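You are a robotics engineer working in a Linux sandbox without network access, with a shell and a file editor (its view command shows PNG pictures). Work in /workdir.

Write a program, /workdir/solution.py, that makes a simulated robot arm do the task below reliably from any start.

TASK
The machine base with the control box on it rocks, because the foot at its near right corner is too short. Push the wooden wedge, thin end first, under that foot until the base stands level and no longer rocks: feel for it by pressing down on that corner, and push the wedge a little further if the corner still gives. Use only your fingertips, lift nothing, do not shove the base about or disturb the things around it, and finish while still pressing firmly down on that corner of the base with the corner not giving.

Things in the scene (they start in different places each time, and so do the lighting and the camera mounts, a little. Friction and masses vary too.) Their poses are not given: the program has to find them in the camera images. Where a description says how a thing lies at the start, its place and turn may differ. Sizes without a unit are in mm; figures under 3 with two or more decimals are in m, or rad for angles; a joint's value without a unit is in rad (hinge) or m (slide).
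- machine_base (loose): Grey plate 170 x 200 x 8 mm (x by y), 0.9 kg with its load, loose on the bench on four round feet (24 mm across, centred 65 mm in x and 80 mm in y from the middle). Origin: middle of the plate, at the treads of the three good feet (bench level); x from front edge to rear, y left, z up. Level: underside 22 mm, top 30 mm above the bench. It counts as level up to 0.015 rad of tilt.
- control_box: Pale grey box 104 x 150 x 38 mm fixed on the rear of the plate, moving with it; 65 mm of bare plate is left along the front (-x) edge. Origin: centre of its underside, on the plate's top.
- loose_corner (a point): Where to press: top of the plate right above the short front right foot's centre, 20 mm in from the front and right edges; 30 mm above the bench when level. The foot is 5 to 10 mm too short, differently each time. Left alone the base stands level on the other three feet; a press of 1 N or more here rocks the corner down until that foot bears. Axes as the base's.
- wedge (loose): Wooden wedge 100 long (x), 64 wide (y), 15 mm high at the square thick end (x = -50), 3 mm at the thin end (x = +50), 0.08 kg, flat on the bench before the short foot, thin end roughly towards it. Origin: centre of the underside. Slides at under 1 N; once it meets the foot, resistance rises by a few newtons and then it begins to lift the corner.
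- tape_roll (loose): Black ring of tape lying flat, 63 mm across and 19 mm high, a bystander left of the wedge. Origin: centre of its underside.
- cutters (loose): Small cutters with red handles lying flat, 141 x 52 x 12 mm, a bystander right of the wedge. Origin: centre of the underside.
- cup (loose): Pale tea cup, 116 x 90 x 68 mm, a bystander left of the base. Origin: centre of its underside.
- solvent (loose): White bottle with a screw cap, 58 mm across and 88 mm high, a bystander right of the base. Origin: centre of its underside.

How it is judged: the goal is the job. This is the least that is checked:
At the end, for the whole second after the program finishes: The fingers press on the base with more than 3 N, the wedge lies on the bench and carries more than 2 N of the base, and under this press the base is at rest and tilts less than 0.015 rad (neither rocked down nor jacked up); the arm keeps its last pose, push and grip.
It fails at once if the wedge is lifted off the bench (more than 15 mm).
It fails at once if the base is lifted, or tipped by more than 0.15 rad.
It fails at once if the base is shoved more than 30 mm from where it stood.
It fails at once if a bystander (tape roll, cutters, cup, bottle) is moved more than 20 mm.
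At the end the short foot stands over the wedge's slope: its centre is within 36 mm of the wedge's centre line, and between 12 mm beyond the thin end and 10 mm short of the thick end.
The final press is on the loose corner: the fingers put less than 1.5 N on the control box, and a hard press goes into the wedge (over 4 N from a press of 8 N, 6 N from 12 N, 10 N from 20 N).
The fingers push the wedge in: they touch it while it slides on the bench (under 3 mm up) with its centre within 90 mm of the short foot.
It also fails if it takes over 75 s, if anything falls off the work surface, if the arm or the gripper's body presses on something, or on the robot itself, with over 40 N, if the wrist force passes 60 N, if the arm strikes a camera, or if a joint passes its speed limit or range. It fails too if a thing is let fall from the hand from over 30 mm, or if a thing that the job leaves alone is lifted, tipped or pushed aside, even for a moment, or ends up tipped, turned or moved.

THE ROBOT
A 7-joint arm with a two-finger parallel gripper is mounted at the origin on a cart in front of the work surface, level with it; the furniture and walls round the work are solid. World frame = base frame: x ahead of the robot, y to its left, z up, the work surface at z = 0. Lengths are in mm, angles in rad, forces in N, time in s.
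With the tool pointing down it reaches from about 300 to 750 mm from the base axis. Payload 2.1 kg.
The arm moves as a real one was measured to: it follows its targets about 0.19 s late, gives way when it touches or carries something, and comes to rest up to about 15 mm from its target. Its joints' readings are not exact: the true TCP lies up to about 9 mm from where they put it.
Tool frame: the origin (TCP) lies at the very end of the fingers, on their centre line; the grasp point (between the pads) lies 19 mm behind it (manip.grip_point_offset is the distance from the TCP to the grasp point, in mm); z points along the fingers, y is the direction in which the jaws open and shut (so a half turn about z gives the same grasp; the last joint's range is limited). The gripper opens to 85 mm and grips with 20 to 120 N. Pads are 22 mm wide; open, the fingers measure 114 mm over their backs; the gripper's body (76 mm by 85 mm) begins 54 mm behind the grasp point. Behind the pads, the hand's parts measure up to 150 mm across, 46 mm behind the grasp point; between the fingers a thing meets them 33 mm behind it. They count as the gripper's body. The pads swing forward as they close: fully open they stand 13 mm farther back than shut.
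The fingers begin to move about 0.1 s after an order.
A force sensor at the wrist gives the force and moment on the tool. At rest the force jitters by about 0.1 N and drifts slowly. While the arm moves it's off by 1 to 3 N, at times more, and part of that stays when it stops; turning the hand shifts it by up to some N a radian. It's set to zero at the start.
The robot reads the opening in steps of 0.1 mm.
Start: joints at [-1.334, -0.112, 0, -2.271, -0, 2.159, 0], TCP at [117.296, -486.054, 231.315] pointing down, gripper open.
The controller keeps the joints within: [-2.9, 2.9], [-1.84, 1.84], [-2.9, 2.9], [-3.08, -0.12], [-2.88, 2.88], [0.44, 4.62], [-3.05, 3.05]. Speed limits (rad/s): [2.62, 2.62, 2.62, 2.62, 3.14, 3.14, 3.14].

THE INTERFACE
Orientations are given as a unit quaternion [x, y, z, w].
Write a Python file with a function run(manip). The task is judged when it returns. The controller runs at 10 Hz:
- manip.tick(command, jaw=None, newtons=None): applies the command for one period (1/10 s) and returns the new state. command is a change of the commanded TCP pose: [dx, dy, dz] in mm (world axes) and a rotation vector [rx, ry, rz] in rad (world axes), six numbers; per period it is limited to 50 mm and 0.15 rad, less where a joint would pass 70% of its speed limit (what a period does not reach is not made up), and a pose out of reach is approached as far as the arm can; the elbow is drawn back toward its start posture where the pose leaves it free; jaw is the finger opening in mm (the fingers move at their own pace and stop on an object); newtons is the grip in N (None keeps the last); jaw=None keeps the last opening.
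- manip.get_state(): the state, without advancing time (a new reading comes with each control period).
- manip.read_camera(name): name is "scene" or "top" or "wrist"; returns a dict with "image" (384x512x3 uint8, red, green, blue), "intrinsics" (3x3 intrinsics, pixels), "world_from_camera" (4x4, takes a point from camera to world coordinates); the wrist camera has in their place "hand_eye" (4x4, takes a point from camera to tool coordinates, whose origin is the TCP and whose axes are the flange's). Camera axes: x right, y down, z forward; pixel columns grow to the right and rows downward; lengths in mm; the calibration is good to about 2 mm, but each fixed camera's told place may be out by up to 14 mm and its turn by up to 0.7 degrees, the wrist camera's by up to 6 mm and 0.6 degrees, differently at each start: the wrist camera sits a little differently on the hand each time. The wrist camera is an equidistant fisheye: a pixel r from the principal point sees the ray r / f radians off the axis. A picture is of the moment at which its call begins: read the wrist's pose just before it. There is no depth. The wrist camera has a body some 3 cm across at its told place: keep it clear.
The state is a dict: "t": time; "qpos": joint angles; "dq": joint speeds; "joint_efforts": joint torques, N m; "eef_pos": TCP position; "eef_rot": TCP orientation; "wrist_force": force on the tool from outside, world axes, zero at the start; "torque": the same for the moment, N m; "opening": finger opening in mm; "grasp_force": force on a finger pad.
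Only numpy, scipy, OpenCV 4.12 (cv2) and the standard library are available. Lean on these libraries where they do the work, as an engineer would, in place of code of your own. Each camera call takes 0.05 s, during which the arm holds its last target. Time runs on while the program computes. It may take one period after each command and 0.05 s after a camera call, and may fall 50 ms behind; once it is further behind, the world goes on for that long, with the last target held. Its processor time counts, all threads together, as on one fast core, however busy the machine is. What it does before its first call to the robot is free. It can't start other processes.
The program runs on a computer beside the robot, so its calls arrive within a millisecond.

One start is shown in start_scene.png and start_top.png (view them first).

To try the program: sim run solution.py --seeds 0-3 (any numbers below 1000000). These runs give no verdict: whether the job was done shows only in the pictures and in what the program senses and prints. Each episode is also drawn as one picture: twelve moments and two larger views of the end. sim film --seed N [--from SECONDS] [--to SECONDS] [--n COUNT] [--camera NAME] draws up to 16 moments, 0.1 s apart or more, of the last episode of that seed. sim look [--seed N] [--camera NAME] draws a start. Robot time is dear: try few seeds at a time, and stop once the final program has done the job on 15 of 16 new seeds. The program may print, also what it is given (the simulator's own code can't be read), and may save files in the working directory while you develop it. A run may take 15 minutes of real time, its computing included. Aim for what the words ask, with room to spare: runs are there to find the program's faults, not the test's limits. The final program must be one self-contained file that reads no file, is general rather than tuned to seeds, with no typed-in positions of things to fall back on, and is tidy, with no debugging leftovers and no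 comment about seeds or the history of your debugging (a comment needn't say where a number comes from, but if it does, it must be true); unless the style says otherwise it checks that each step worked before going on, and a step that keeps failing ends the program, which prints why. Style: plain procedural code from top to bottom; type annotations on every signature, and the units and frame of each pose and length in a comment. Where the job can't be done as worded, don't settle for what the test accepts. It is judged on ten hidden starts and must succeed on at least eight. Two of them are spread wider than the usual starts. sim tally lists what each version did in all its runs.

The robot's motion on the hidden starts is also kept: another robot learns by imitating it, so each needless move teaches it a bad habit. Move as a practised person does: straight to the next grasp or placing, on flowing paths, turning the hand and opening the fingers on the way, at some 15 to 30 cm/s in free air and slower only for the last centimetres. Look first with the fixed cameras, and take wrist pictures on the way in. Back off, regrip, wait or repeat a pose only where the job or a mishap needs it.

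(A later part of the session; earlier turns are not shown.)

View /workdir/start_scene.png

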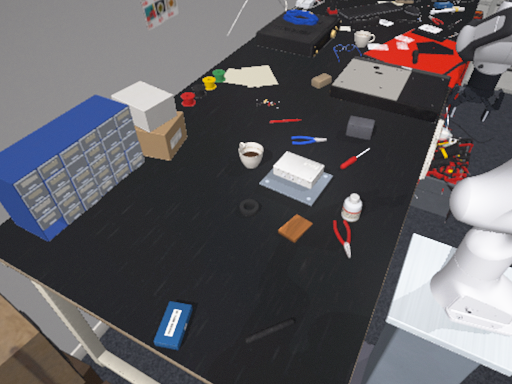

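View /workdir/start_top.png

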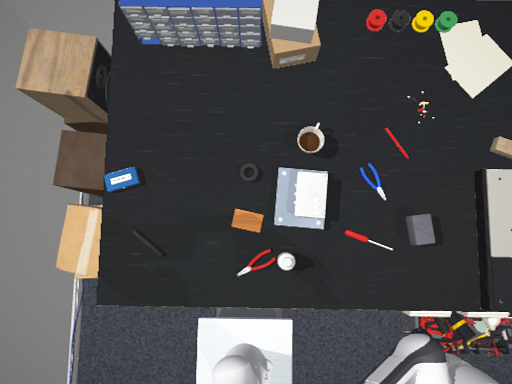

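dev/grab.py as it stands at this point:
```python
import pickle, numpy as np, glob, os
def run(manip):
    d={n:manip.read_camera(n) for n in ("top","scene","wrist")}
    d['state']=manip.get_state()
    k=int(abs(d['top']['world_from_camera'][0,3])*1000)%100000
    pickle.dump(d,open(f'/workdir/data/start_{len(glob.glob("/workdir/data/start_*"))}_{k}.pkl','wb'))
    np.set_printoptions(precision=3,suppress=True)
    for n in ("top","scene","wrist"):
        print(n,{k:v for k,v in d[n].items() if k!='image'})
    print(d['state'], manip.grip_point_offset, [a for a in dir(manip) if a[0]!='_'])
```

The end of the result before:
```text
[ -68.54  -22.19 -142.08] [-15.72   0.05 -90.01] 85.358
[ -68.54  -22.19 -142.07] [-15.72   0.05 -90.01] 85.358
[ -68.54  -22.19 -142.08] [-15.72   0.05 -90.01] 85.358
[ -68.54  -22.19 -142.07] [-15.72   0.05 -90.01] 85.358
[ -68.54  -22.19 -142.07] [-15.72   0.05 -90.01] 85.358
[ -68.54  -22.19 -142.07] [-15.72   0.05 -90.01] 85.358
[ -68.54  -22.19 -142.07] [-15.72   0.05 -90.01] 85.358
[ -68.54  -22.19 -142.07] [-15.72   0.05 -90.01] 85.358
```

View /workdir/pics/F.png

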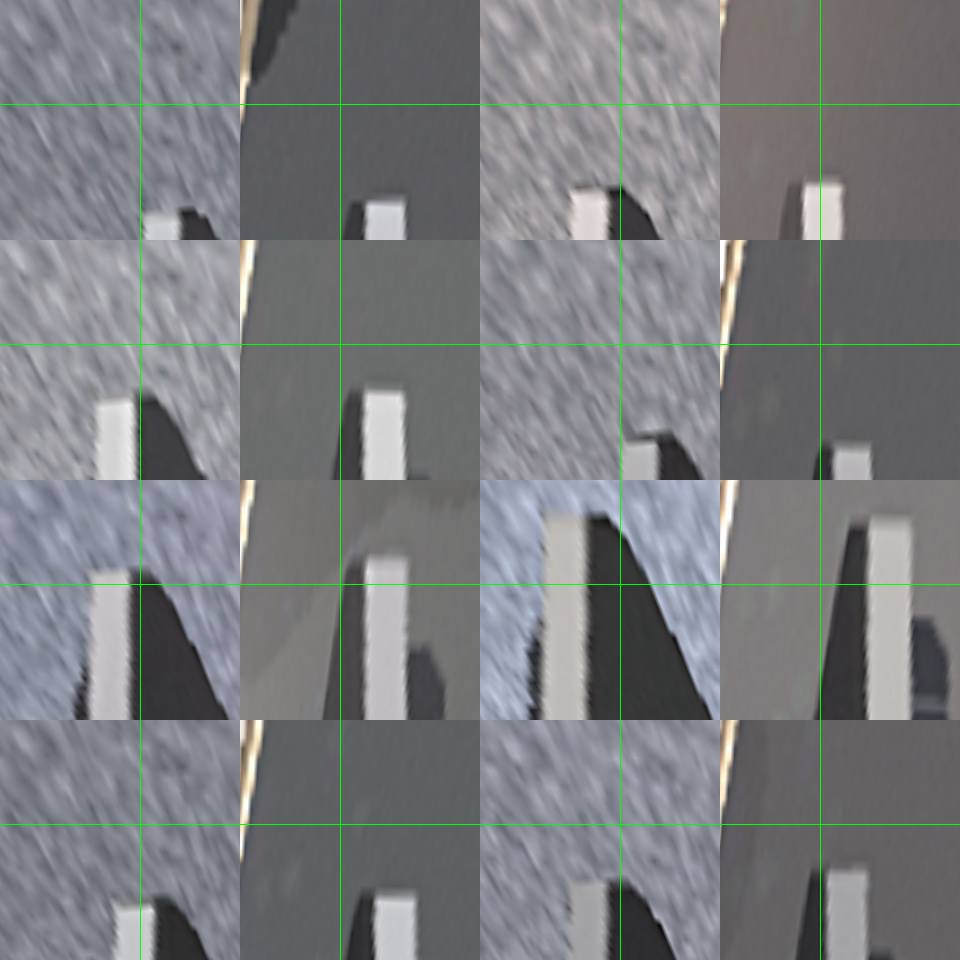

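```bash
cd /workdir; cat > dev/fit.py <<'E'
import pickle,sys,numpy as np
from scipy.spatial.transform import Rotation as R
from scipy.optimize import least_squares
np.set_printoptions(precision=4,suppress=True,linewidth=200)
DH=[(0,333,0),(0,0,-1),(0,316,1),(82.5,0,1),(-82.5,384,-1),(0,0,1),(88,0,1)]
def fk(q):
    T=np.eye(4);O=[];A=[]
    for (a,d,al),t in zip(DH,q):
        ca,sa=np.cos(al*np.pi/2),np.sin(al*np.pi/2);c,s=np.cos(t),np.sin(t)
        T=T@np.array([[c,-s,0,a],[s*ca,c*ca,-sa,-sa*d],[s*sa,c*sa,ca,ca*d],[0,0,0,1]]);O.append(T[:3,3]);A.append(T[:3,2])
    return T,np.array(O),np.array(A)
def jac(s):
    T,O,A=fk(s['qpos']); return np.vstack([np.cross(A,s['eef_pos']-O).T,A.T])
if __name__=='__main__':
  for f in sys.argv[1:]:
    L=pickle.load(open(f,'rb'))['log']
    for s in L[::90]:
        T=fk(s['qpos'])[0]; print(T[:3,:3].T@(s['eef_pos']-T[:3,3]),s['qpos'])
    for i,s in enumerate(L):
        if i%3: continue
        J=jac(s); e=np.r_[s['cmd']-s['eef_pos'],(R.from_euler('z',s['yaw'])*R.from_euler('x',np.pi)*R.from_quat(s['eef_rot']).inv()).as_rotvec()]
        eq=np.linalg.pinv(J)@e
        print(s['tag'],np.round(1e3*(eq-.19*s['dq']),1),np.round(1e3*s['dq']),np.round(s['wrist_force'][2],1))
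E
python3 dev/fit.py data/exp_0.pkl
```

```text
[  0.   -0.  280.4] [-1.334  -0.11   -0.     -2.2707 -0.      2.159  -0.    ]
[  0.   -0.  280.4] [-0.2218  0.1946  0.0604 -2.6536 -0.0129  2.8369  0.0303]
[ -0.   -0.  280.4] [-0.1799  0.4326  0.0173 -2.2108 -0.0128  2.6448  0.0308]
fly [ 0.6 -2.8  0.6 -3.7 -0.1  3.2 -0.4] [-0.  2. -0.  0.  1. -2. -1.] 0.1
fly [  7.5 -19.8   0.4 -21.6   1.8  12.   -8.9] [  2.  -1.  34. -32.  -2.   0.  -1.] 0.4
fly [  0.9 -40.5   0.6 -39.7   4.3  28.2 -24.2] [  69.  -55.   55. -113.    2.   11.   -8.] -0.1
fly [  0.2 -38.5  -0.  -39.2  11.4  28.1 -25.3] [ 105. -141.   71. -215.   -1.   65.  -57.] 0.5
fly [ -0.4 -38.6  -1.2 -37.5  22.8  26.8 -30.1] [ 153. -166.   89. -258.   -1.   89.  -61.] -0.2
fly [ -0.7 -38.2  -2.9 -35.7  23.2  25.9 -31.8] [ 206. -168.  106. -264.   51.   96.  -64.] 0.4
fly [ -1.8 -35.7  -2.  -32.1  23.5  24.6 -32.6] [ 259. -147.  115. -244.   71.  100.  -49.] 0.9
fly [ -3.  -32.1  -0.8 -28.1  24.9  22.9 -33.4] [ 304.  -98.  124. -198.   79.  107.  -24.] 0.1
fly [ -4.5 -27.1   1.  -23.1  26.3  20.4 -33.1] [ 333.  -29.  127. -136.   76.  119.   -0.] -0.2
fly [ -6.2  -7.2   5.3 -12.8  26.2  21.5 -24.3] [332.  -1. 120. -85.  62. 117.   5.] -0.3
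fly [-10.   10.6  11.7  -3.2  26.9  22.7  -9.1] [310.  91. 102. -12.  25. 124.   2.] 0.8
fly [-13.8  18.1  18.5  16.9  22.3   8.1   5.7] [272. 145.  75.   3.   1. 155.  14.] 0.2
fly [-19.7  22.2  22.9  18.    4.   10.9  10.2] [232. 171.  43.  84.   0.  91.  37.] 0.3
fly [-25.   19.1  27.8  15.6 -14.6  12.3  20.1] [192. 163.  -4.  95. -20.  59.  26.] -1.0
fly [-20.2  14.4  16.1  12.7 -11.7  11.   15.4] [125. 115.   2.  74. -55.  35.  46.] -0.5
hold [-23.6  10.5  21.6  10.6 -12.1  11.7  16.4] [107.  44. -85.  26. -32.   8.  17.] -0.1
hold [-19.6  13.6  24.3  12.1 -13.2  12.8  20. ] [ 90.   3. -98.   1. -20.   0.   9.] 0.1
hold [-18.3  14.3  21.6  11.7 -13.5  13.3  19.6] [ 84.   0. -84.   3. -17.  -1.  12.] -0.0
desc [-14.3  23.7  17.9   8.7 -16.   24.4  21.2] [ 58.  22. -61.   2. -22.  25.  16.] 0.2
desc [-11.3  17.   14.4  -1.5 -17.7  30.3  22.6] [ 41. 179. -46.   3. -47. 155.  33.] -0.3
desc [-11.4  13.9  14.9  -1.3 -17.7  24.3  23.2] [ 53. 263. -68. -15. -91. 271.  63.] 0.4
desc [ -6.3   4.5   8.8   0.3 -21.4  16.3  26.3] [ 56. 185. -66.  -1. -64. 182.  44.] -0.0
hold [ -1.8   2.6   3.9   1.2 -24.6  15.7  28.7] [ 43.  18. -42.  -0.   1.  20.  -2.] 0.1
hold [ -2.4   5.6   4.6   1.1 -21.9  17.7  26. ] [ 43.  -1. -44.   1.   2.   1.   1.] 0.1
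touch [ -1.4  15.4   2.8   2.  -23.9  23.9  27.9] [ 40.  33. -40.   1.  -1.  39.   1.] 0.4
touch [  0.4  11.5   0.6   3.4 -26.6  19.9  29.6] [ 38.  66. -38.   1.   2.  64.  -0.] -0.0
touch [  2.8  12.7  -2.1   5.1 -27.3  19.2  30.1] [ 35.  61. -33.   2.  -1.  60.   2.] -0.2
touch [  4.6  14.3  -3.6   8.1 -27.1  18.7  29.7] [ 34.  60. -34.  -2.  -3.  58.   4.] -0.0
touch [  7.7  15.8  -6.3  10.2 -27.2  17.2  30. ] [ 26.  60. -28.   0.  -0.  61.   2.] 0.2
touch [  9.9  17.6  -8.4  13.4 -27.1  15.8  29.6] [ 24.  60. -26.  -1.   2.  61.   2.] 0.5
hold [  8.9  32.4  -8.8  14.8 -25.4  28.1  24.4] [ 27.   2. -23.   1.   2.   3.  11.] 8.9
hold [  9.8  32.4  -9.   15.3 -22.5  28.8  24.6] [ 15.   2. -14.  -2.   1.  -1.  -3.] 9.1
rise [  9.   22.7  -8.4  13.2 -18.8  20.4  21.5] [11.  1. -8.  2.  0. -1. -1.] 9.3
rise [  7.5  13.2  -6.5  12.  -16.1  12.1  18.9] [ 12.  -1. -10.   1.   1.  -1.   2.] 8.2
rise [  6.7   3.2  -4.8  10.5 -13.3   3.5  17.6] [ 10.   0. -11.   1.   1.   0.  -1.] 6.3
rise [  5.9  -6.4  -4.5   9.1 -10.1  -4.8  15.6] [ 8.  0. -6.  1. -2. -1. -0.] 4.4
rise [  4.9 -16.3  -2.8  -1.1  -8.4 -13.2  13.7] [ 9.  2. -7. 28.  1. -1.  1.] 0.1
rise [  4.5 -20.5  -1.2  -0.1  -6.2 -21.3  12. ] [  7. -16.  -8.   1.   0.  -2.   2.] -0.1
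push [  4.  -15.3  -1.2   6.7  -4.6 -28.7  10.9] [  6. -23.  -5.  -2.  -1.  -7.   2.] 0.2
push [  3.6  -3.4  -0.7  12.9  -4.6 -25.5  11. ] [  7.   1.  -8.  45.  -1. -30.  -0.] 0.1
push [  3.5  15.5  -1.3  21.5  -5.2 -18.7  10.8] [  6.  -2.  -5.  42.   1. -32.  -1.] 0.0
push [  3.6  17.8  -1.7  23.3  -5.8 -18.8  10.2] [ 6. 59. -5. 68.  2. -6.  1.] 0.3
push [  4.1  13.5  -2.2  22.8  -5.2 -21.6   9.6] [ 5. 64. -4. 70. -1. -5.  2.] 0.1
push [  4.2  12.7  -1.8  22.1  -5.4 -21.3   9.7] [  4.  56.  -6.  75.   2. -19.  -2.] 0.1
push [  4.5  14.   -1.8  23.2  -4.3 -19.6   8.3] [  3.  43.  -4.  69.  -1. -31.   2.] 0.3
push [  4.7  14.4  -2.   23.7  -4.6 -20.4   8.2] [ -0.  37.  -2.  62.   2. -24.  -1.] 0.4
push [  4.   14.9  -1.6  24.   -3.1 -20.    7.6] [  2.  41.  -3.  71.  -4. -31.  -1.] 0.2
push [  3.7  14.8  -1.8  23.9  -3.1 -19.5   6.5] [  3.  42.  -2.  72.  -2. -34.   1.] 0.5
push [  3.5  13.8  -1.5  23.5  -3.1 -20.5   6. ] [  3.  37.  -2.  60.  -0. -24.   1.] 0.3
push [  3.4  15.1  -1.4  24.5  -3.3 -20.3   5.7] [  3.  38.  -2.  72.   1. -33.  -0.] 0.0
push [  3.6  14.5  -0.8  24.1  -2.9 -20.6   5.3] [  0.  42.  -4.  76.   0. -33.  -1.] 0.5
push [  2.6  14.6  -1.2  24.8  -2.8 -20.5   4.5] [  5.  42.  -1.  75.   1. -35.   1.] 0.5
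push [  3.2  15.3  -1.1  25.5  -2.3 -21.1   4.4] [  1.  37.  -1.  69.  -1. -32.  -1.] 0.1
push [  3.5  14.9  -1.   25.4  -2.2 -21.    3.8] [ -1.  41.  -1.  76.  -1. -35.   0.] 0.3
push [  2.9  14.8  -1.   25.9  -2.2 -21.6   3.5] [  1.  43.  -1.  75.  -1. -32.  -0.] 0.4
push [  3.   15.4  -0.9  27.   -2.3 -22.    3.2] [ -0.  35.  -1.  62.   0. -28.  -1.] 0.7
push [  2.8  15.6  -0.7  26.6  -2.  -21.3   2.5] [  0.  41.  -2.  77.  -1. -36.   1.] 0.4
push [  2.7  15.5  -1.1  26.7  -1.7 -21.5   2.6] [  0.  43.   1.  78.  -3. -36.  -1.] 0.7
push [  2.5  14.7  -0.5  26.3  -2.2 -21.    2. ] [  1.  39.  -2.  65.   0. -32.   0.] 0.7
hold [  2.3  19.2  -0.8  30.   -2.3 -10.4   1.3] [  1.   8.   0.  18.   1. -28.   3.] 1.7
hold [  2.2  20.   -0.5  32.   -2.1 -13.3   2.1] [ 2.  1. -1.  0. -0. -0. -1.] 1.6
up [  2.7 -13.    2.2  14.3  -0.5 -25.8   1.4] [ -1.   4.  -4.  20.  -1. -36.  -2.] -1.1
up [ -1.2 -40.    2.3  -9.2   1.7 -27.4  -0.2] [   9. -129.   -1.   -2.   -1. -128.   -1.] -1.3
up [ -0.5 -15.6   2.4 -20.2   3.   -6.2  -1.6] [   2. -188.    1.    0.    1. -170.    1.] 0.3
over [ -1.3  -6.3   1.2   3.3   2.8 -19.2  -3.4] [  0. -16.   4.   2.   3. -16.   1.] 0.4
over [ -4.8  36.9   3.8  51.6   4.2 -28.7 -10.5] [  1.  38. -13. 156.   0. -96.   2.] 0.3
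over [ -6.6  25.5   5.2  34.4   5.8 -23.3 -16.8] [  -2.  192.  -12.  317.   -0. -123.    0.] 0.4
hold [ -7.    4.2   6.1  14.    6.3 -20.8 -18.4] [ -1. 115.  -6. 159.  -1. -51.   1.] 0.0
hold [ -7.4  10.7   5.5  24.2   6.2 -23.5 -17.9] [ 2.  5. -2.  9. -1. -7. -1.] 0.1
press [ -7.1  14.6   4.9  25.    6.1 -19.7 -18.1] [ 1.  4.  1.  0. -1. -1.  0.] 0.3
press [ -7.1  14.1   5.   24.8   5.7 -14.  -18.3] [ 1. 16.  0.  1. -0. -1.  2.] 0.3
press [ -6.7  14.7   4.8  23.1   5.8  -8.6 -17.6] [-1. 14.  1.  3. -2.  1. -1.] 0.1
press [ -6.6  14.    5.6  21.3   5.1  -2.6 -16.8] [-2. 16. -4.  5.  1. -0. -4.] 0.1
press [ -6.7  15.2   5.   20.2   4.9   2.7 -17.7] [-1. 15. -0.  4.  1.  1.  2.] 0.0
press [ -6.9  15.3   5.   19.1   4.6   9.  -17. ] [-0. 14. -1.  2.  1. -2. -1.] 0.3
press [ -6.9  15.4   4.5  17.7   4.4  11.1 -16.4] [ 0. 18.  2.  4.  1. 13. -3.] 0.3
press [ -6.9  15.2   4.5  18.    4.7  11.4 -16.9] [ 0. 17.  2.  1. -1. 15. -1.] 0.3
press [ -6.8  14.    4.7  18.1   4.3  10.4 -16.9] [-1. 20.  1.  1. -0. 17.  0.] 0.1
press [ -6.7  14.8   5.1  18.5   4.3  11.7 -16.8] [-1. 21. -1. -1. -1. 14.  1.] -0.1
press [ -6.6  20.8   4.9  18.4   4.6  16.3 -16.9] [-2.  1. -0. -1. -3. -1.  1.] 2.7
press [ -7.1  27.2   4.5  18.7   3.8  21.3 -16.5] [ 1. -2.  2. -0.  1.  2. -0.] 3.9
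press [ -7.1  32.6   4.7  19.3   3.5  27.6 -16.7] [ 1.  1.  0. -1.  1. -1.  1.] 5.2
press [ -6.5  38.4   4.4  19.5   3.7  32.3 -16.2] [-2.  1.  1.  0.  0.  3. -1.] 6.9
press [ -6.7  44.4   4.4  20.4   3.9  38.6 -16.4] [-0. -1.  1. -2. -1. -2.  0.] 8.8
press [ -6.7  50.    4.   20.4   3.4  43.5 -15.9] [-0.  1.  3.  0.  1. -0. -2.] 10.4
hold [ -6.7  51.    5.2  19.9   4.   43.4 -16. ] [-0. -5. -4.  3. -2.  0. -1.] 10.9
hold [ -6.9  49.8   4.3  20.1   3.9  43.3 -16.1] [ 1.  1.  2.  2. -2.  1. -1.] 10.9
hold [ -6.7  49.9   5.   20.3   3.5  43.2 -16.4] [-0.  1. -2.  1.  0.  1.  1.] 10.9
```

```bash
cd /workdir; cat > dev/fit2.py <<'E'
from fit import *
rows=[]
for f in sys.argv[1:]:
    L=pickle.load(open(f,'rb'))['log']
    for i in range(2,len(L)-1):
        s=L[i]
        if s['t']-L[i-2]['t']>.21 or np.linalg.norm(s['wrist_force'])>2.5: continue
        J=jac(s); J[:3]/=1000
        rc=s['rcmd'] if 'rcmd' in s else R.from_euler('z',s['yaw'])*R.from_euler('x',np.pi)
        e=np.r_[(s['cmd']-s['eef_pos'])/1000,(rc*R.from_quat(s['eef_rot']).inv()).as_rotvec()]
        m=(np.abs(s['dq'])>.01)&(np.abs(L[i-1]['dq'])>.005)&(s['dq']*L[i-1]['dq']>0)
        if m.sum()<2: continue
        rows.append((J,np.linalg.pinv(J)@e,np.linalg.svd(J)[2][-1],s['dq'],m,(L[i+1]['dq']-L[i-1]['dq'])/.2))
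Kq=np.diag([40,30,50,25,35,25,10.])
def res(p):
    out=[]
    for J,eq,n,dq,m,acc in rows:
        K=J.T@np.diag([p[0]]*3+[p[1]]*3)@J+Kq
        r=(K@(eq-p[2]*dq-p[18]*acc)-p[3:10]*np.sign(dq)-p[10:17]-p[17]*Kq@dq)[m]; k=(K@n)[m]
        out.append(r-k*(k@r)/(k@k+100))
    return np.r_[np.concatenate(out),p[10:17]*.5,(p[0]-400)*.05]
o=least_squares(res,np.r_[400,15,.19,np.ones(7)*.7,np.zeros(7),0,0],loss='soft_l1',f_scale=.1,x_scale='jac')
print(len(rows),o.x[:3],o.x[3:10],o.x[10:17],o.x[17:],np.median(abs(o.fun)),o.fun.std())
E
python3 dev/fit2.py data/exp_0.pkl
```

```text
151 [73.0947  5.1089  0.0961] [0.1953 0.6191 0.165  0.6971 0.7087 0.4489 0.3479] [ 0.     -0.2955  0.0042  0.0072  0.0666  0.0351 -0.1487] [0.1388 0.0163] 0.04298060156080555 0.6776507986653095
```

```bash
cd /workdir; cat > solution.py <<'E'
"""Push a wedge under the short foot of a machine base, then press on that corner to prove it firm.

Lengths are in mm, angles in rad, forces in N and times in s. Positions are in the world frame
(x ahead of the robot, y left, z up) unless a comment says otherwise. A "pose" of a thing on the
bench is [x, y, heading of its own x axis].
"""
from dataclasses import dataclass, field
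from typing import Any

import cv2
import numpy as np
from scipy.spatial.transform import Rotation

TICK = 0.1  # s, control period
UP = np.array([0.0, 0.0, 1.0])

# The things, in mm, each in its own frame.
PLATE_SIZE = (200.0, 170.0)  # long side (y), short side (x)
PLATE_TOP = 30.0  # above the bench when level
SHORT_FOOT = np.array([-65.0, -80.0, 0.0])  # base frame
PRESS_POINT = np.array([-63.0, -78.0, 0.0])  # base frame, a little inboard of the foot's centre
FOOT_RADIUS = 12.0
FOOT_GAPS = (5.0, 10.0)  # least and most by which the foot is too short
WEDGE_SIZE = (100.0, 64.0)
WEDGE_THICK, WEDGE_THIN = 15.0, 3.0
WEDGE_SLOPE = (WEDGE_THICK - WEDGE_THIN) / WEDGE_SIZE[0]
WEDGE_VERTICES = np.array([[x, y, z] for x, top in ((-50.0, WEDGE_THICK), (50.0, WEDGE_THIN))
                           for y in (-32.0, 32.0) for z in (0.0, top)])  # wedge frame

# The arm. Links are modified Denavit-Hartenberg rows: a (mm), d (mm), alpha (quarter turns).
LINKS = ((0, 333, 0), (0, 0, -1), (0, 316, 1), (82.5, 0, 1), (-82.5, 384, -1), (0, 0, 1), (88, 0, 1))
JOINT_SLACK = np.array([6, 16, 6, 18, 15, 13, 20]) * 1e-3  # rad by which friction holds each joint back
SLACK_TRAVEL = 0.002  # rad of joint travel over which the allowance for friction builds up
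WRIST_LEVER = 280.0  # mm from the wrist, about which the moment is given, to the fingertips
UPRIGHT_REACH = 750.0  # mm from the base axis; farther out the hand has to lean
PAD_HALF_WIDTH = 11.0  # mm along tool x
HAND_ROW = 205  # wrist picture row above which the hand hides nothing

# The job.
PUSH_OPENING = 28.0  # mm: two spread fingertips keep the wedge square to the hand
PUSH_HEIGHT = 6.0  # mm, fingertips above the bench
STAND_OFF = 14.0  # mm between pads and wedge when coming down behind it
PLACE_ERROR = 12.0  # mm by which a place found in the pictures may be out
SEATED_FORCE = 1.2  # N of added resistance that shows the wedge has met the foot
PRESS_FORCE = 10.0  # N
GIVE_LIMIT = 0.9  # mm; the base stops being level at 1.5 mm
MAX_PUSHES = 4


class StepFailed(Exception):
    """A step did not work and the job cannot go on."""


# ---------------------------------------------------------------- geometry

def heading(angle: float) -> np.ndarray:
    """Horizontal unit vector (world) at `angle` from the x axis."""
    return np.array([np.cos(angle), np.sin(angle), 0.0])


def bearing(vector: np.ndarray) -> float:
    """Angle of the horizontal part of `vector` (world) from the x axis."""
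    return float(np.arctan2(vector[1], vector[0]))


def wrap(angle: float, lowest: float, period: float) -> float:
    """`angle` shifted by whole periods into [lowest, lowest + period)."""
    return lowest + (angle - lowest) % period


def place(pose: np.ndarray, points: np.ndarray) -> np.ndarray:
    """`points` (mm, frame of a thing standing at `pose`) in the world frame."""
    return Rotation.from_euler("z", pose[2]).apply(points) + [pose[0], pose[1], 0.0]


def ease(share: float) -> float:
    """Smooth rise from 0 to 1 as `share` goes from 0 to 1."""
    share = min(max(share, 0.0), 1.0)
    return share * share * (3 - 2 * share)


def hand_rotation(position: np.ndarray, yaw: float) -> Rotation:
    """World-from-tool rotation at TCP `position` (mm, world): fingers down, tool x at `yaw`."""
    lean = max(0.0, np.hypot(*position[:2]) - UPRIGHT_REACH) / WRIST_LEVER
    outward = Rotation.from_rotvec(lean * np.cross(heading(bearing(position)), UP))
    return outward * Rotation.from_euler("xz", [np.pi, yaw])


def curve(controls: list[np.ndarray], top_speed: float, end_speed: float) -> np.ndarray:
    """One point (mm, world) per period along a cubic Bezier curve, from rest to `end_speed` (mm/s)."""
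    u = np.linspace(0.0, 1.0, 400)[:, None]
    points = np.hstack([(1 - u) ** 3, 3 * u * (1 - u) ** 2, 3 * u * u * (1 - u), u ** 3]) @ np.array(controls)
    steps = np.linalg.norm(np.diff(points, axis=0), axis=1)
    done = np.cumsum(steps) - steps / 2
    speeding_up, slowing_down = 500.0, 300.0  # mm/s^2
    speeds = np.minimum(np.sqrt(2 * speeding_up * done),
                        np.sqrt(end_speed ** 2 + 2 * slowing_down * (steps.sum() - done)))
    times = np.r_[0.0, np.cumsum(steps / np.minimum(speeds, top_speed))]
    moments = np.linspace(0.0, times[-1], int(np.ceil(times[-1] / TICK)) + 1)[1:]
    return np.column_stack([np.interp(moments, times, axis) for axis in points.T])


# ---------------------------------------------------------------- moving the arm

@dataclass
class Arm:
    """What has to be remembered from one period to the next. Positions: mm, world."""
    manip: Any
    state: dict  # latest reading
    yaw: float  # wanted heading of tool x
    wanted: list[np.ndarray]  # wanted TCP positions so far, latest last
    sent_position: np.ndarray  # commanded TCP pose
    sent_rotation: Rotation
    slack: np.ndarray = field(default_factory=lambda: np.zeros(7))  # -1..1, last direction of each joint
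    trim: np.ndarray = field(default_factory=lambda: np.zeros(3))  # mm, summed position error


def jacobian(state: dict) -> np.ndarray:
    """TCP motion (mm and rad, world) per rad of each joint."""
    frame = np.eye(4)
    columns = []
    for (a, d, quarters), angle in zip(LINKS, state["qpos"]):
        ca, sa = np.cos(quarters * np.pi / 2), np.sin(quarters * np.pi / 2)
        c, s = np.cos(angle), np.sin(angle)
        frame = frame @ [[c, -s, 0, a], [s * ca, c * ca, -sa, -sa * d], [s * sa, c * sa, ca, ca * d], [0, 0, 0, 1]]
        columns.append(np.r_[np.cross(frame[:3, 2], state["eef_pos"] - frame[:3, 3]), frame[:3, 2]])
    return np.array(columns).T


def step(arm: Arm, position: np.ndarray, yaw: float, jaw: float | None = None, trim: bool = True) -> None:
    """Aim the TCP at `position` (mm, world) for one period, allowing for the joints' friction.

    With `trim`, the error left in slow motion is worked off too; it is not wanted against a load.
    """
    rotation = hand_rotation(position, yaw)
    turn = (rotation * hand_rotation(arm.wanted[-1], arm.yaw).inv()).as_rotvec()
    shift = position - arm.wanted[-1]
    jac = jacobian(arm.state)
    arm.slack = np.clip(arm.slack + np.linalg.pinv(jac) @ np.r_[shift, turn] / SLACK_TRAVEL, -1, 1)
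    allowance = jac @ (JOINT_SLACK * arm.slack)
    if trim and np.linalg.norm(shift) < 12.0:
        error = arm.wanted[-3] - arm.state["eef_pos"]  # the arm runs two periods late
        arm.trim = np.clip(arm.trim + 0.25 * np.clip(error, -4, 4), -12, 12)
    sent_position = position + allowance[:3] + arm.trim
    sent_rotation = Rotation.from_rotvec(allowance[3:]) * rotation
    command = np.r_[sent_position - arm.sent_position, (sent_rotation * arm.sent_rotation.inv()).as_rotvec()]
    arm.state = arm.manip.tick(command, jaw=jaw)
    arm.sent_position, arm.sent_rotation, arm.yaw = sent_position, sent_rotation, yaw
    arm.wanted.append(position)


# ---------------------------------------------------------------- seeing

def plane_grid(centre: np.ndarray, half_size: float, pitch: float) -> np.ndarray:
    """Square grid of points (mm, world) on the horizontal plane through `centre`; columns run along x."""
    offsets = np.arange(-half_size, half_size, pitch)
    x, y = np.meshgrid(offsets, offsets)
    return np.dstack([x, y, np.zeros_like(x)]) + centre


def project(points: np.ndarray, camera: np.ndarray, intrinsics: np.ndarray, fisheye: bool) -> np.ndarray:
    """Pixels at which a camera (4x4, world from camera) sees `points` (mm, world)."""
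    rays = (points - camera[:3, 3]) @ camera[:3, :3]
    if fisheye:
        off_axis = np.hypot(rays[..., 0], rays[..., 1]) + 1e-9
        scale = np.arctan2(off_axis, rays[..., 2]) / off_axis
    else:
        scale = 1 / rays[..., 2]
    return rays[..., :2] * (intrinsics[0, 0] * scale[..., None]) + intrinsics[:2, 2]


def plan_view(shot: dict, camera: np.ndarray, grid: np.ndarray) -> np.ndarray:
    """The picture resampled at the points of `grid` (mm, world)."""
    pixels = project(grid, camera, shot["intrinsics"], fisheye="hand_eye" in shot)
    return cv2.remap(shot["image"], pixels.astype(np.float32), None, cv2.INTER_LINEAR)


def rectangles(channel: np.ndarray, grid: np.ndarray, size: tuple[float, float]) -> list[tuple]:
    """Bright patches of a plan view that look like a rectangle of `size` (mm, long side first).

    Each is (misfit, centre in mm world, heading of the long side, area in mm^2); the best comes first.
    """
    pitch = grid[0, 1, 0] - grid[0, 0, 0]
    found = []
    for level in range(30, 240, 15):
        mask = (channel > level).astype(np.uint8)
        for outline in cv2.findContours(mask, cv2.RETR_LIST, cv2.CHAIN_APPROX_SIMPLE)[0]:
            area = cv2.contourArea(outline) * pitch ** 2
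            if not 0.6 < area / (size[0] * size[1]) < 1.5:
                continue
            centre, sides, degrees = cv2.minAreaRect(outline)
            length, width = max(sides) * pitch, min(sides) * pitch
            misfit = abs(length / size[0] - 1) + abs(width / size[1] - 1) + 1 - area / (length * width)
            angle = np.radians(degrees + (90 if sides[0] < sides[1] else 0))
            if misfit < 0.35:
                found.append((misfit, grid[0, 0] + pitch * np.r_[centre, 0.0], angle, area))
    return sorted(found, key=lambda patch: patch[0])


def orangeness(view: np.ndarray) -> np.ndarray:
    """Red less blue: high on the wood, nil on the bench and the plate."""
    return cv2.subtract(view[..., 0], view[..., 2])


def find_layout(shot: dict) -> tuple[np.ndarray, np.ndarray] | None:
    """Poses (world) of the base and the wedge in the top picture, or None."""
    camera = shot["world_from_camera"]
    middle = camera[:3, 3] - camera[:3, 2] * camera[2, 3] / camera[2, 2]  # where the camera's axis meets the bench
    grid = plane_grid(middle + PLATE_TOP * UP, 450.0, 2.5)
    plates = rectangles(plan_view(shot, camera, grid)[..., 2], grid, PLATE_SIZE)
    for _, plate_centre, plate_angle, _ in plates:
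        grid = plane_grid(np.r_[plate_centre[:2], (WEDGE_THICK + WEDGE_THIN) / 2], 330.0, 2.0)
        for _, centre, angle, _ in rectangles(orangeness(plan_view(shot, camera, grid)), grid, WEDGE_SIZE):
            inward = bearing(plate_centre - centre)  # the wedge lies before the base's front edge
            base = np.r_[plate_centre[:2], wrap(plate_angle + np.pi / 2, inward - np.pi / 2, np.pi)]
            to_foot = place(base, SHORT_FOOT) - centre
            if np.linalg.norm(to_foot) < 200.0 and abs(to_foot @ heading(base[2] + np.pi / 2)) < 60.0:
                return base, np.r_[centre[:2], wrap(angle, base[2] - np.pi / 2, np.pi)]
    return None


def wrist_camera(position: np.ndarray, rotation: Rotation, hand_eye: np.ndarray) -> np.ndarray:
    """World-from-camera matrix of the wrist camera with the TCP at this pose (mm, world)."""
    tool = np.eye(4)
    tool[:3, :3], tool[:3, 3] = rotation.as_matrix(), position
    return tool @ hand_eye


def in_wrist_view(shot: dict, position: np.ndarray, yaw: float, wedge: np.ndarray) -> bool:
    """Whether the wrist camera would see the whole wedge (pose, world) from this TCP pose (mm, world)."""
    camera = wrist_camera(position, hand_rotation(position, yaw), shot["hand_eye"])
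    pixels = project(place(wedge, WEDGE_VERTICES), camera, shot["intrinsics"], fisheye=True)
    margin = 25  # pixels
    return bool((pixels > margin).all() and (pixels < [shot["image"].shape[1] - margin, HAND_ROW - margin]).all())


def sight_wedge(arm: Arm, wedge: np.ndarray) -> np.ndarray | None:
    """How far (mm, world) the wrist camera finds the wedge from its supposed pose, or None."""
    shot = arm.manip.read_camera("wrist")
    camera = wrist_camera(arm.state["eef_pos"], Rotation.from_quat(arm.state["eef_rot"]), shot["hand_eye"])
    eye = camera[:3, 3]
    grid = plane_grid(np.r_[wedge[:2], 0.0], 120.0, 1.2)
    view = plan_view(shot, camera, grid)
    # Overexposure bleaches the wood, so its brightness is tried as well as its colour.
    patches = rectangles(orangeness(view), grid, WEDGE_SIZE) + rectangles(view[..., 0], grid, WEDGE_SIZE)
    patches = [p for p in patches if abs(wrap(p[2] - wedge[2], -np.pi / 2, np.pi)) < 0.15]
    if not patches:
        return None
    _, centre, _, area = min(patches, key=lambda patch: patch[0])
    # Compare with the outline that the wedge would cast on the bench: the size gives the range.
    rays = place(wedge, WEDGE_VERTICES) - eye
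    outline = cv2.convexHull((eye - rays * eye[2] / rays[:, 2:])[:, :2].astype(np.float32))
    scale = np.sqrt(area / cv2.contourArea(outline))
    return np.r_[(eye + (centre - eye) / scale)[:2] - cv2.minAreaRect(outline)[0], 0.0]


# ---------------------------------------------------------------- the steps

def survey(manip: Any) -> tuple[np.ndarray, np.ndarray]:
    """Poses (world) of the base and the wedge from the top camera."""
    for _ in range(3):
        layout = find_layout(manip.read_camera("top"))
        if layout is not None:
            return layout
    raise StepFailed("the top camera shows no base with a wedge before it")


def behind(wedge: np.ndarray) -> np.ndarray:
    """Point on the bench (mm, world) where the fingers come down behind the wedge (pose, world)."""
    return place(wedge, np.array([-WEDGE_SIZE[0] / 2 - STAND_OFF - PAD_HALF_WIDTH, 0.0, 0.0]))


def plan_flight(start: np.ndarray, start_yaw: float, wedge: np.ndarray) -> tuple[np.ndarray, list[float]]:
    """TCP positions (mm, world) and yaws, one per period, from `start` to just above the bench behind the wedge."""
    goal = behind(wedge) + PLACE_ERROR * UP
    above = np.r_[goal[:2], start[2]]
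    middle = (start + above) / 2
    middle[:2] *= max(1.0, 450.0 / np.hypot(*middle[:2]))  # swing wide of the robot's own base
    path = curve([start, middle, above, goal], 280.0, 30.0)
    # Of the two equal ways to hold the hand, take the one that leaves the camera leading.
    yaw = wrap(wedge[2], bearing(goal) - 2.6, np.pi)
    return path, [start_yaw + (yaw - start_yaw) * ease((i + 1) / (len(path) - 3)) for i in range(len(path))]


def fly_to_wedge(arm: Arm, wedge: np.ndarray, sample: dict) -> np.ndarray:
    """Come down behind the wedge (pose, world), sighting it on the way; return the top camera's error (mm, world).

    `sample` is any wrist picture, for the camera's calibration.
    """
    path, yaws = plan_flight(arm.wanted[-1], arm.yaw, wedge)
    views = [i + 2 for i in range(len(path) - 11) if in_wrist_view(sample, path[i], yaws[i], wedge)][-3:]
    error, sighted = None, 0
    for i, (position, yaw) in enumerate(zip(path, yaws)):
        if error is not None:
            position = position + error * ease((i - sighted) / (len(path) - 4 - sighted))
        step(arm, position, yaw, jaw=PUSH_OPENING)
        if error is None and i in views:
            error, sighted = sight_wedge(arm, wedge), i
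        if error is None and i >= max(views, default=0):
            raise StepFailed("the wrist camera did not find the wedge")
    return error


def touch_bench(arm: Arm) -> float:
    """Go on down until the fingertips touch the bench; return its height (mm) by the arm's own readings."""
    forces = [arm.state["wrist_force"][2]]
    while arm.state["eef_pos"][2] > -2 * PLACE_ERROR:
        step(arm, arm.wanted[-1] - 2.5 * UP, arm.yaw)
        if arm.state["wrist_force"][2] - np.median(forces) > 3.0:
            if arm.state["eef_pos"][2] > PLACE_ERROR:
                raise StepFailed("the fingers met something above the bench")
            return float(arm.state["eef_pos"][2])
        forces.append(arm.state["wrist_force"][2])
    raise StepFailed("the fingers did not find the bench")


def resistance(state: dict, direction: np.ndarray) -> float:
    """Force (N) on the fingertips against `direction` (world), from the wrist moment, which is the quieter reading."""
    return float(state["torque"] @ np.cross(UP, direction)) * 1000 / WRIST_LEVER


def seated_distance(gap: float) -> float:
    """Distance (mm) from the TCP to the foot's centre when the pushed wedge just fills `gap` (mm)."""
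    return PAD_HALF_WIDTH + (WEDGE_THICK - gap) / WEDGE_SLOPE + FOOT_RADIUS


def push_wedge(arm: Arm, foot: np.ndarray) -> None:
    """Push the wedge towards `foot` (mm, world, on the bench), steering it straight, until it meets the foot."""
    start, start_yaw = arm.wanted[-1], arm.yaw
    direction = heading(bearing(foot - start))
    turn = wrap(bearing(direction) - start_yaw, -np.pi / 2, np.pi)
    distance = (foot - start) @ direction
    free_run = distance - seated_distance(FOOT_GAPS[0]) - PLACE_ERROR
    limit = distance - seated_distance(FOOT_GAPS[1]) + PLACE_ERROR
    travel, speed, readings = 0.0, 0.0, []  # mm, mm/s, N
    while (arm.state["eef_pos"] - start) @ direction < limit:
        speed = min(speed + 20.0, 80.0, np.sqrt(25.0 ** 2 + 300.0 * max(free_run - travel, 0.0)))
        travel += speed * TICK
        position = np.r_[(start + travel * direction)[:2], foot[2] + PUSH_HEIGHT]
        step(arm, position, start_yaw + turn * ease((travel - STAND_OFF) / 40.0))
        readings.append(resistance(arm.state, direction))
        if len(readings) > 8 and readings[-1] - np.median(readings[4:][-12:]) > SEATED_FORCE:
            if (arm.state["eef_pos"] - start) @ direction < free_run - PLACE_ERROR:
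                raise StepFailed("the wedge stuck before it could have reached the foot")
            return
    raise StepFailed("the wedge went all the way in without meeting the foot")


def hop_to_corner(arm: Arm, corner: np.ndarray) -> None:
    """Draw back from the wedge and arc over to just above `corner` (mm, world), shutting the fingers."""
    start = arm.wanted[-1]
    back = heading(bearing(start - corner))
    start = start - back * ((start - arm.state["eef_pos"]) @ back)
    goal = corner + 5.0 * UP
    for position in curve([start, start + 25.0 * back + 45.0 * UP, goal + 50.0 * UP, goal], 180.0, 10.0):
        clear = arm.state["eef_pos"][2] > corner[2] - PLATE_TOP + WEDGE_THICK
        step(arm, position, arm.yaw, jaw=0.0 if clear else None)


def press_corner(arm: Arm, corner: np.ndarray) -> float:
    """Press on `corner` (mm, world) and stay pressing; return how far (mm) it gave."""
    forces = [arm.state["wrist_force"][2]]
    for _ in range(60):
        step(arm, arm.wanted[-1] - 0.6 * UP, arm.yaw)
        forces.append(arm.state["wrist_force"][2])
        if forces[-1] - np.median(forces[:5]) > 2.5:
            break
    zero = np.median(forces[:5])
    for _ in range(30):
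        lacking = PRESS_FORCE - (arm.state["wrist_force"][2] - zero)
        if lacking < 1.5:
            break
        step(arm, arm.wanted[-1] - min(0.4 * lacking, 2.5) * UP, arm.yaw, trim=False)
    for _ in range(4):
        step(arm, arm.wanted[-1], arm.yaw, trim=False)
    return 0.0


def do_job(manip: Any) -> None:
    """Look, push the wedge in, and press on the corner."""
    base, wedge = survey(manip)
    sample = manip.read_camera("wrist")
    state = manip.get_state()
    position, rotation = np.array(state["eef_pos"]), Rotation.from_quat(state["eef_rot"])
    arm = Arm(manip, state, bearing(rotation.as_matrix()[:, 0]), [position] * 3, position, rotation)

    error = fly_to_wedge(arm, wedge, sample)
    shift = error + touch_bench(arm) * UP
    foot = place(base, SHORT_FOOT) + shift
    corner = place(base, PRESS_POINT) + shift + PLATE_TOP * UP
    push_wedge(arm, foot)
    hop_to_corner(arm, corner)
    press_corner(arm, corner)


def run(manip: Any) -> None:
    """Do the job, or say why it had to stop."""
    try:
        do_job(manip)
    except StepFailed as reason:
        print(f"Stopped: {reason}.")
E
cat > dev/vis.py <<'E'
import sys; sys.path.insert(0,'.')
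from solution import *
import pickle,glob,time
for f in sorted(glob.glob('data/start_*')):
    d=pickle.load(open(f,'rb')); t=time.process_time(); L=find_layout(d['top']); print(np.round(L,2).tolist(),round(time.process_time()-t,3))
s=np.array([117.3,-486,231.])
for c in [(500,-100),(500,150),(650,-100),(650,150),(580,0)]:
    out=[]
    for a in np.arange(-3.1,3.14,.3):
        w=np.r_[np.array(c)-95*heading(a)[:2],a]
        p,y=plan_flight(s,-1.334,w)
        v=[i for i in range(len(p)-11) if in_wrist_view(d['wrist'],p[i],y[i],w)]
        out.append(f"{len(v)}:{len(p)-v[-3:][0] if v else '-'}:{int(np.linalg.norm(p[v[-3:][0]]+[0,0,142]-[*w[:2],0])) if v else ''}")
    print(c,len(p),*out)
E
python3 dev/vis.py
```

```text
[[510.82, 118.66, -3.31], [691.13, 156.38, -3.21]] 0.087
[[490.24, 155.16, 2.03], [645.29, 25.59, 2.01]] 0.103
[[586.8, 20.92, 1.75], [702.3, -155.06, 1.62]] 0.057
[[473.29, -149.35, -2.26], [530.39, 34.61, -2.45]] 0.099
[[679.94, -38.96, -0.18], [489.94, -87.96, -0.32]] 0.076
[[536.13, 98.25, 1.75], [651.13, -76.75, 1.57]] 0.079
[[596.23, 7.69, 0.46], [479.44, -135.22, 0.39]] 0.075
[[517.79, -78.01, -2.25], [582.06, 109.82, -2.13]] 0.1
(500, -100) 34 0:-: 0:-: 2:14:338 3:15:352 3:15:358 3:16:372 4:16:376 4:17:406 4:18:428 4:19:463 4:19:482 0:-: 0:-: 0:-: 0:-: 0:-: 3:14:390 10:14:377 10:14:365 2:21:483 0:-:
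(500, 150) 39 0:-: 0:-: 0:-: 0:-: 2:14:332 2:14:336 3:15:356 4:15:360 3:17:401 4:18:435 4:19:472 0:-: 0:-: 0:-: 0:-: 0:-: 0:-: 0:-: 6:14:373 9:14:367 2:20:465
(650, -100) 38 0:-: 0:-: 2:14:333 3:15:354 3:16:371 5:17:394 7:18:417 6:19:450 2:20:486 0:-: 0:-: 0:-: 0:-: 0:-: 0:-: 0:-: 10:14:380 10:14:368 1:21:492 0:-: 0:-:
(650, 150) 43 0:-: 0:-: 0:-: 2:14:333 2:14:334 3:15:355 4:16:378 5:17:403 5:19:447 2:20:484 0:-: 0:-: 0:-: 0:-: 0:-: 0:-: 0:-: 2:13:358 9:14:371 2:20:473 0:-:
(580, 0) 38 0:-: 0:-: 0:-: 2:14:335 3:15:351 4:15:356 4:16:377 5:17:400 6:18:432 3:20:488 0:-: 0:-: 0:-: 0:-: 0:-: 0:-: 0:-: 10:14:377 10:14:365 1:20:468 0:-:
```

```bash
cd /workdir; cat > dev/vis2.py <<'E'
import sys; sys.path.insert(0,'.')
from solution import *
import pickle,glob,time
d=pickle.load(open(sorted(glob.glob('data/start_*'))[0],'rb')); shot=d['wrist']
def clear(p,y,w):
    cam=wrist_camera(p,hand_rotation(p,y),shot['hand_eye']); px=project(place(w,WEDGE_VERTICES),cam,shot['intrinsics'],True)
    return min(px.min(),(np.array([512,210])-px).min())
s=np.array([117.3,-486,231.])
for c in [(500,-100),(650,150),(580,0)]:
    for a in np.arange(-3.1,3.14,.3):
        w=np.r_[np.array(c)-95*heading(a)[:2],a]
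        p,_=plan_flight(s,-1.334,w); n=len(p); o=f'{c} {a:5.1f} '
        y0=wrap(a,bearing(p[-1])-2.75,np.pi)
        for yf in (y0,y0+np.pi):
            o+=f'| {yf+1.334:4.1f} '
            if abs(yf+1.334)>2.6: continue
            for t0,t1 in((0,.7),(0,.9),(.3,.9),(.5,.93)):
                cl=[clear(p[i],-1.334+(yf+1.334)*ease((i/n-t0)/(t1-t0)),w) for i in range(n-7)]
                v=[i for i in range(n-7) if cl[i]>=25]
                o+=f'{max(cl):3.0f},{n-v[-1]:2d},{np.linalg.norm(p[v[-1]]+[0,0,142]-[*w[:2],0]):3.0f}  ' if v else f'{max(cl):3.0f}         '
        print(o)
print(p[-12:])
E
python3 dev/vis2.py
```

```text
(500, -100)  -3.1 |  1.4  20          19          58,17,390   60,13,329  |  4.5 
(500, -100)  -2.8 | -1.5  53,13,329   43,13,329   46,13,329   63,12,314  |  1.7  16          13          57,18,407   75,14,344  
(500, -100)  -2.5 | -1.2  52,13,324   44,13,324   45,13,324   58,13,324  |  2.0  15          11          63,19,417   61,14,338  
(500, -100)  -2.2 | -0.9  51,13,324   50,13,324   49,13,324   52,14,338  |  2.3  15          10          55,19,417   51,15,353  
(500, -100)  -1.9 | -0.6  51,13,328   53,13,328   48,13,328   49,14,343  |  2.6  14           8          55,19,424   54,15,358  
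(500, -100)  -1.6 | -0.3  51,13,327   50,13,327   54,14,342   49,14,342  |  2.9 
(500, -100)  -1.3 |  0.0  56,14,346   56,14,346   58,14,346   58,14,346  |  3.2 
(500, -100)  -1.0 |  0.3  57,15,372   59,14,356   56,14,356   46,14,356  |  3.5 
(500, -100)  -0.7 |  0.6  58,16,394   60,15,377   49,14,359   48,14,359  |  3.8 
(500, -100)  -0.4 |  0.9  50,18,445   51,16,408   56,14,372   46,13,353  |  4.1 
(500, -100)  -0.1 |  1.2  34,18,463   48,16,424   48,14,386   57,12,346  |  4.4 
(500, -100)   0.2 | -1.6  31, 8,257   24          22          72, 9,280  |  1.5  28,19,489   41,17,451   53,14,392   62,11,329  
(500, -100)   0.5 | -1.3  26, 8,259   21          21          66, 9,283  |  1.8  24          36,17,460   68,13,380   68,11,334  
(500, -100)   0.8 | -1.0  25          22          22          53, 8,257  |  2.1  18          34,18,478   63,13,379   55,11,333  
(500, -100)   1.1 | -0.7  26, 8,259   25          24          42, 8,259  |  2.4  15          24          62,14,402   44,11,335  
(500, -100)   1.4 | -0.4  29, 8,258   29, 8,258   28, 8,258   34, 8,258  |  2.7 
(500, -100)   1.7 | -0.1  36, 8,259   36, 8,259   35, 8,259   36, 8,259  |  3.0 
(500, -100)   2.0 |  0.2  54, 8,255   51, 8,255   46, 8,255   40, 8,255  |  3.3 
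(500, -100)   2.3 |  0.5  46, 8,252   57, 8,252   53, 8,252   43, 8,252  |  3.6 
(500, -100)   2.6 |  0.8  31, 8,252   40, 8,252   54, 8,252   46, 8,252  |  3.9 
(500, -100)   2.9 |  1.1  25, 8,248   27,22,485   55,16,380   53,12,318  |  4.2 
(650, 150)  -3.1 |  1.4  34, 8,245   34, 8,245   33, 8,245   57, 8,245  |  4.5 
(650, 150)  -2.8 |  1.7  29, 8,243   29, 8,243   28, 8,243   60,16,367  |  4.8 
(650, 150)  -2.5 |  2.0  19          20          18          76,16,366  |  5.1 
(650, 150)  -2.2 | -0.9  53,12,303   52,12,303   51,12,303   41,13,318  |  2.3  10          10          15          55,17,384  
(650, 150)  -1.9 | -0.6  51,12,304   47,13,319   42,13,319   50,13,319  |  2.6   6           4          10          49,18,402  
(650, 150)  -1.6 | -0.3  50,13,324   52,13,324   55,13,324   47,13,324  |  2.9 
(650, 150)  -1.3 |  0.0  57,14,345   56,14,345   55,13,328   54,13,328  |  3.2 
(650, 150)  -1.0 |  0.3  58,15,367   57,15,367   59,14,350   56,14,350  |  3.5 
(650, 150)  -0.7 |  0.6  40,18,428   54,17,409   56,15,373   54,14,355  |  3.8 
(650, 150)  -0.4 |  0.9  19          38,19,464   55,16,405   44,14,367  |  4.1 
(650, 150)  -0.1 |  1.2   1          15          45,16,420   54,14,380  |  4.4 
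(650, 150)   0.2 |  1.5 -11           4          37,17,449   62,13,366  |  4.7 
(650, 150)   0.5 |  1.8 -23          -2          31,17,458   65,13,373  |  5.0 
(650, 150)   0.8 | -1.0  14          14          11           9         |  2.1 -23         -14          28,17,469   55,13,381  
(650, 150)   1.1 | -0.7  14          14          13          11         |  2.4 -28         -19          19          51,13,382  
(650, 150)   1.4 | -0.4  18          19          18          17         |  2.7 
(650, 150)   1.7 | -0.1  25          25          25          24         |  3.0 
(650, 150)   2.0 |  0.2  34, 8,255   34, 8,255   33, 8,255   30, 8,255  |  3.3 
(650, 150)   2.3 |  0.5  54, 8,255   59, 8,255   49, 8,255   37, 8,255  |  3.6 
(650, 150)   2.6 |  0.8  38, 8,251   38, 8,251   57, 8,251   47, 8,251  |  3.9 
(650, 150)   2.9 |  1.1  37, 8,247   37, 8,247   45, 8,247   47, 8,247  |  4.2 
(580, 0)  -3.1 |  1.4  17          16          45,19,426   57,14,342  |  4.5 
(580, 0)  -2.8 |  1.7  13          11          38,20,436   69,15,352  |  4.8 
(580, 0)  -2.5 | -1.2  48,13,321   46,13,321   43,13,321   48,13,321  |  2.0  10           7          39,21,456   66,15,351  
(580, 0)  -2.2 | -0.9  49,13,321   44,13,321   43,13,321   46,13,321  |  2.3  10           7          36,21,456   53,16,367  
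(580, 0)  -1.9 | -0.6  50,13,321   52,13,321   50,13,321   51,14,336  |  2.6  12           8          27,22,474   46,17,383  
(580, 0)  -1.6 | -0.3  55,13,326   50,13,326   49,13,326   53,14,341  |  2.9 
(580, 0)  -1.3 |  0.0  55,14,345   56,14,345   57,14,345   59,14,345  |  3.2 
(580, 0)  -1.0 |  0.3  58,15,366   59,15,366   57,14,350   56,14,350  |  3.5 
(580, 0)  -0.7 |  0.6  55,17,414   62,16,396   57,15,378   43,14,360  |  3.8 
(580, 0)  -0.4 |  0.9  30,19,468   46,17,429   54,15,391   50,13,354  |  4.1 
(580, 0)  -0.1 |  1.2  13          32,19,475   57,15,397   49,13,359  |  4.4 
(580, 0)   0.2 |  1.5   3          20          58,15,414   63,12,351  |  4.7 
(580, 0)   0.5 | -1.3  22          19          15          39, 9,285  |  1.8  -2          16          56,15,423   61,12,358  
(580, 0)   0.8 | -1.0  20          18          16          29,11,334  |  2.1  -8           9          51,15,423   50,12,358  
(580, 0)   1.1 | -0.7  21          20          19          24         |  2.4 -16           1          44,16,444   43,12,359  
(580, 0)   1.4 | -0.4  25          25          24          23         |  2.7 
(580, 0)   1.7 | -0.1  31, 8,259   31, 8,259   30, 8,259   30, 8,259  |  3.0 
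(580, 0)   2.0 |  0.2  45, 8,255   42, 8,255   40, 8,255   35, 8,255  |  3.3 
(580, 0)   2.3 |  0.5  47, 8,252   62, 8,252   54, 8,252   41, 8,252  |  3.6 
(580, 0)   2.6 |  0.8  31, 8,252   36, 8,252   56, 8,252   46, 8,252  |  3.9 
(580, 0)   2.9 |  1.1  23          22          54,17,398   48,12,316  |  4.2 
[[ 657.14101444 -103.04312969  163.19868886]
 [ 676.79828817  -89.09849075  150.24857882]
 [ 695.21645679  -76.03285842  134.81194845]
 [ 711.56794877  -64.43330221  116.77600365]
 [ 724.18428741  -55.48341987   97.85430803]
 [ 733.07331161  -49.17765058   79.23241557]
 [ 738.81960026  -45.10130096   61.89137268]
 [ 742.1960472   -42.70608919   46.58618638]
 [ 743.96583283  -41.45062406   33.77653656]
 [ 744.75433316  -40.8912712    23.69368611]
 [ 745.01805649  -40.70418897   16.44674253]
 [ 745.06288808  -40.67238597   12.        ]]
```

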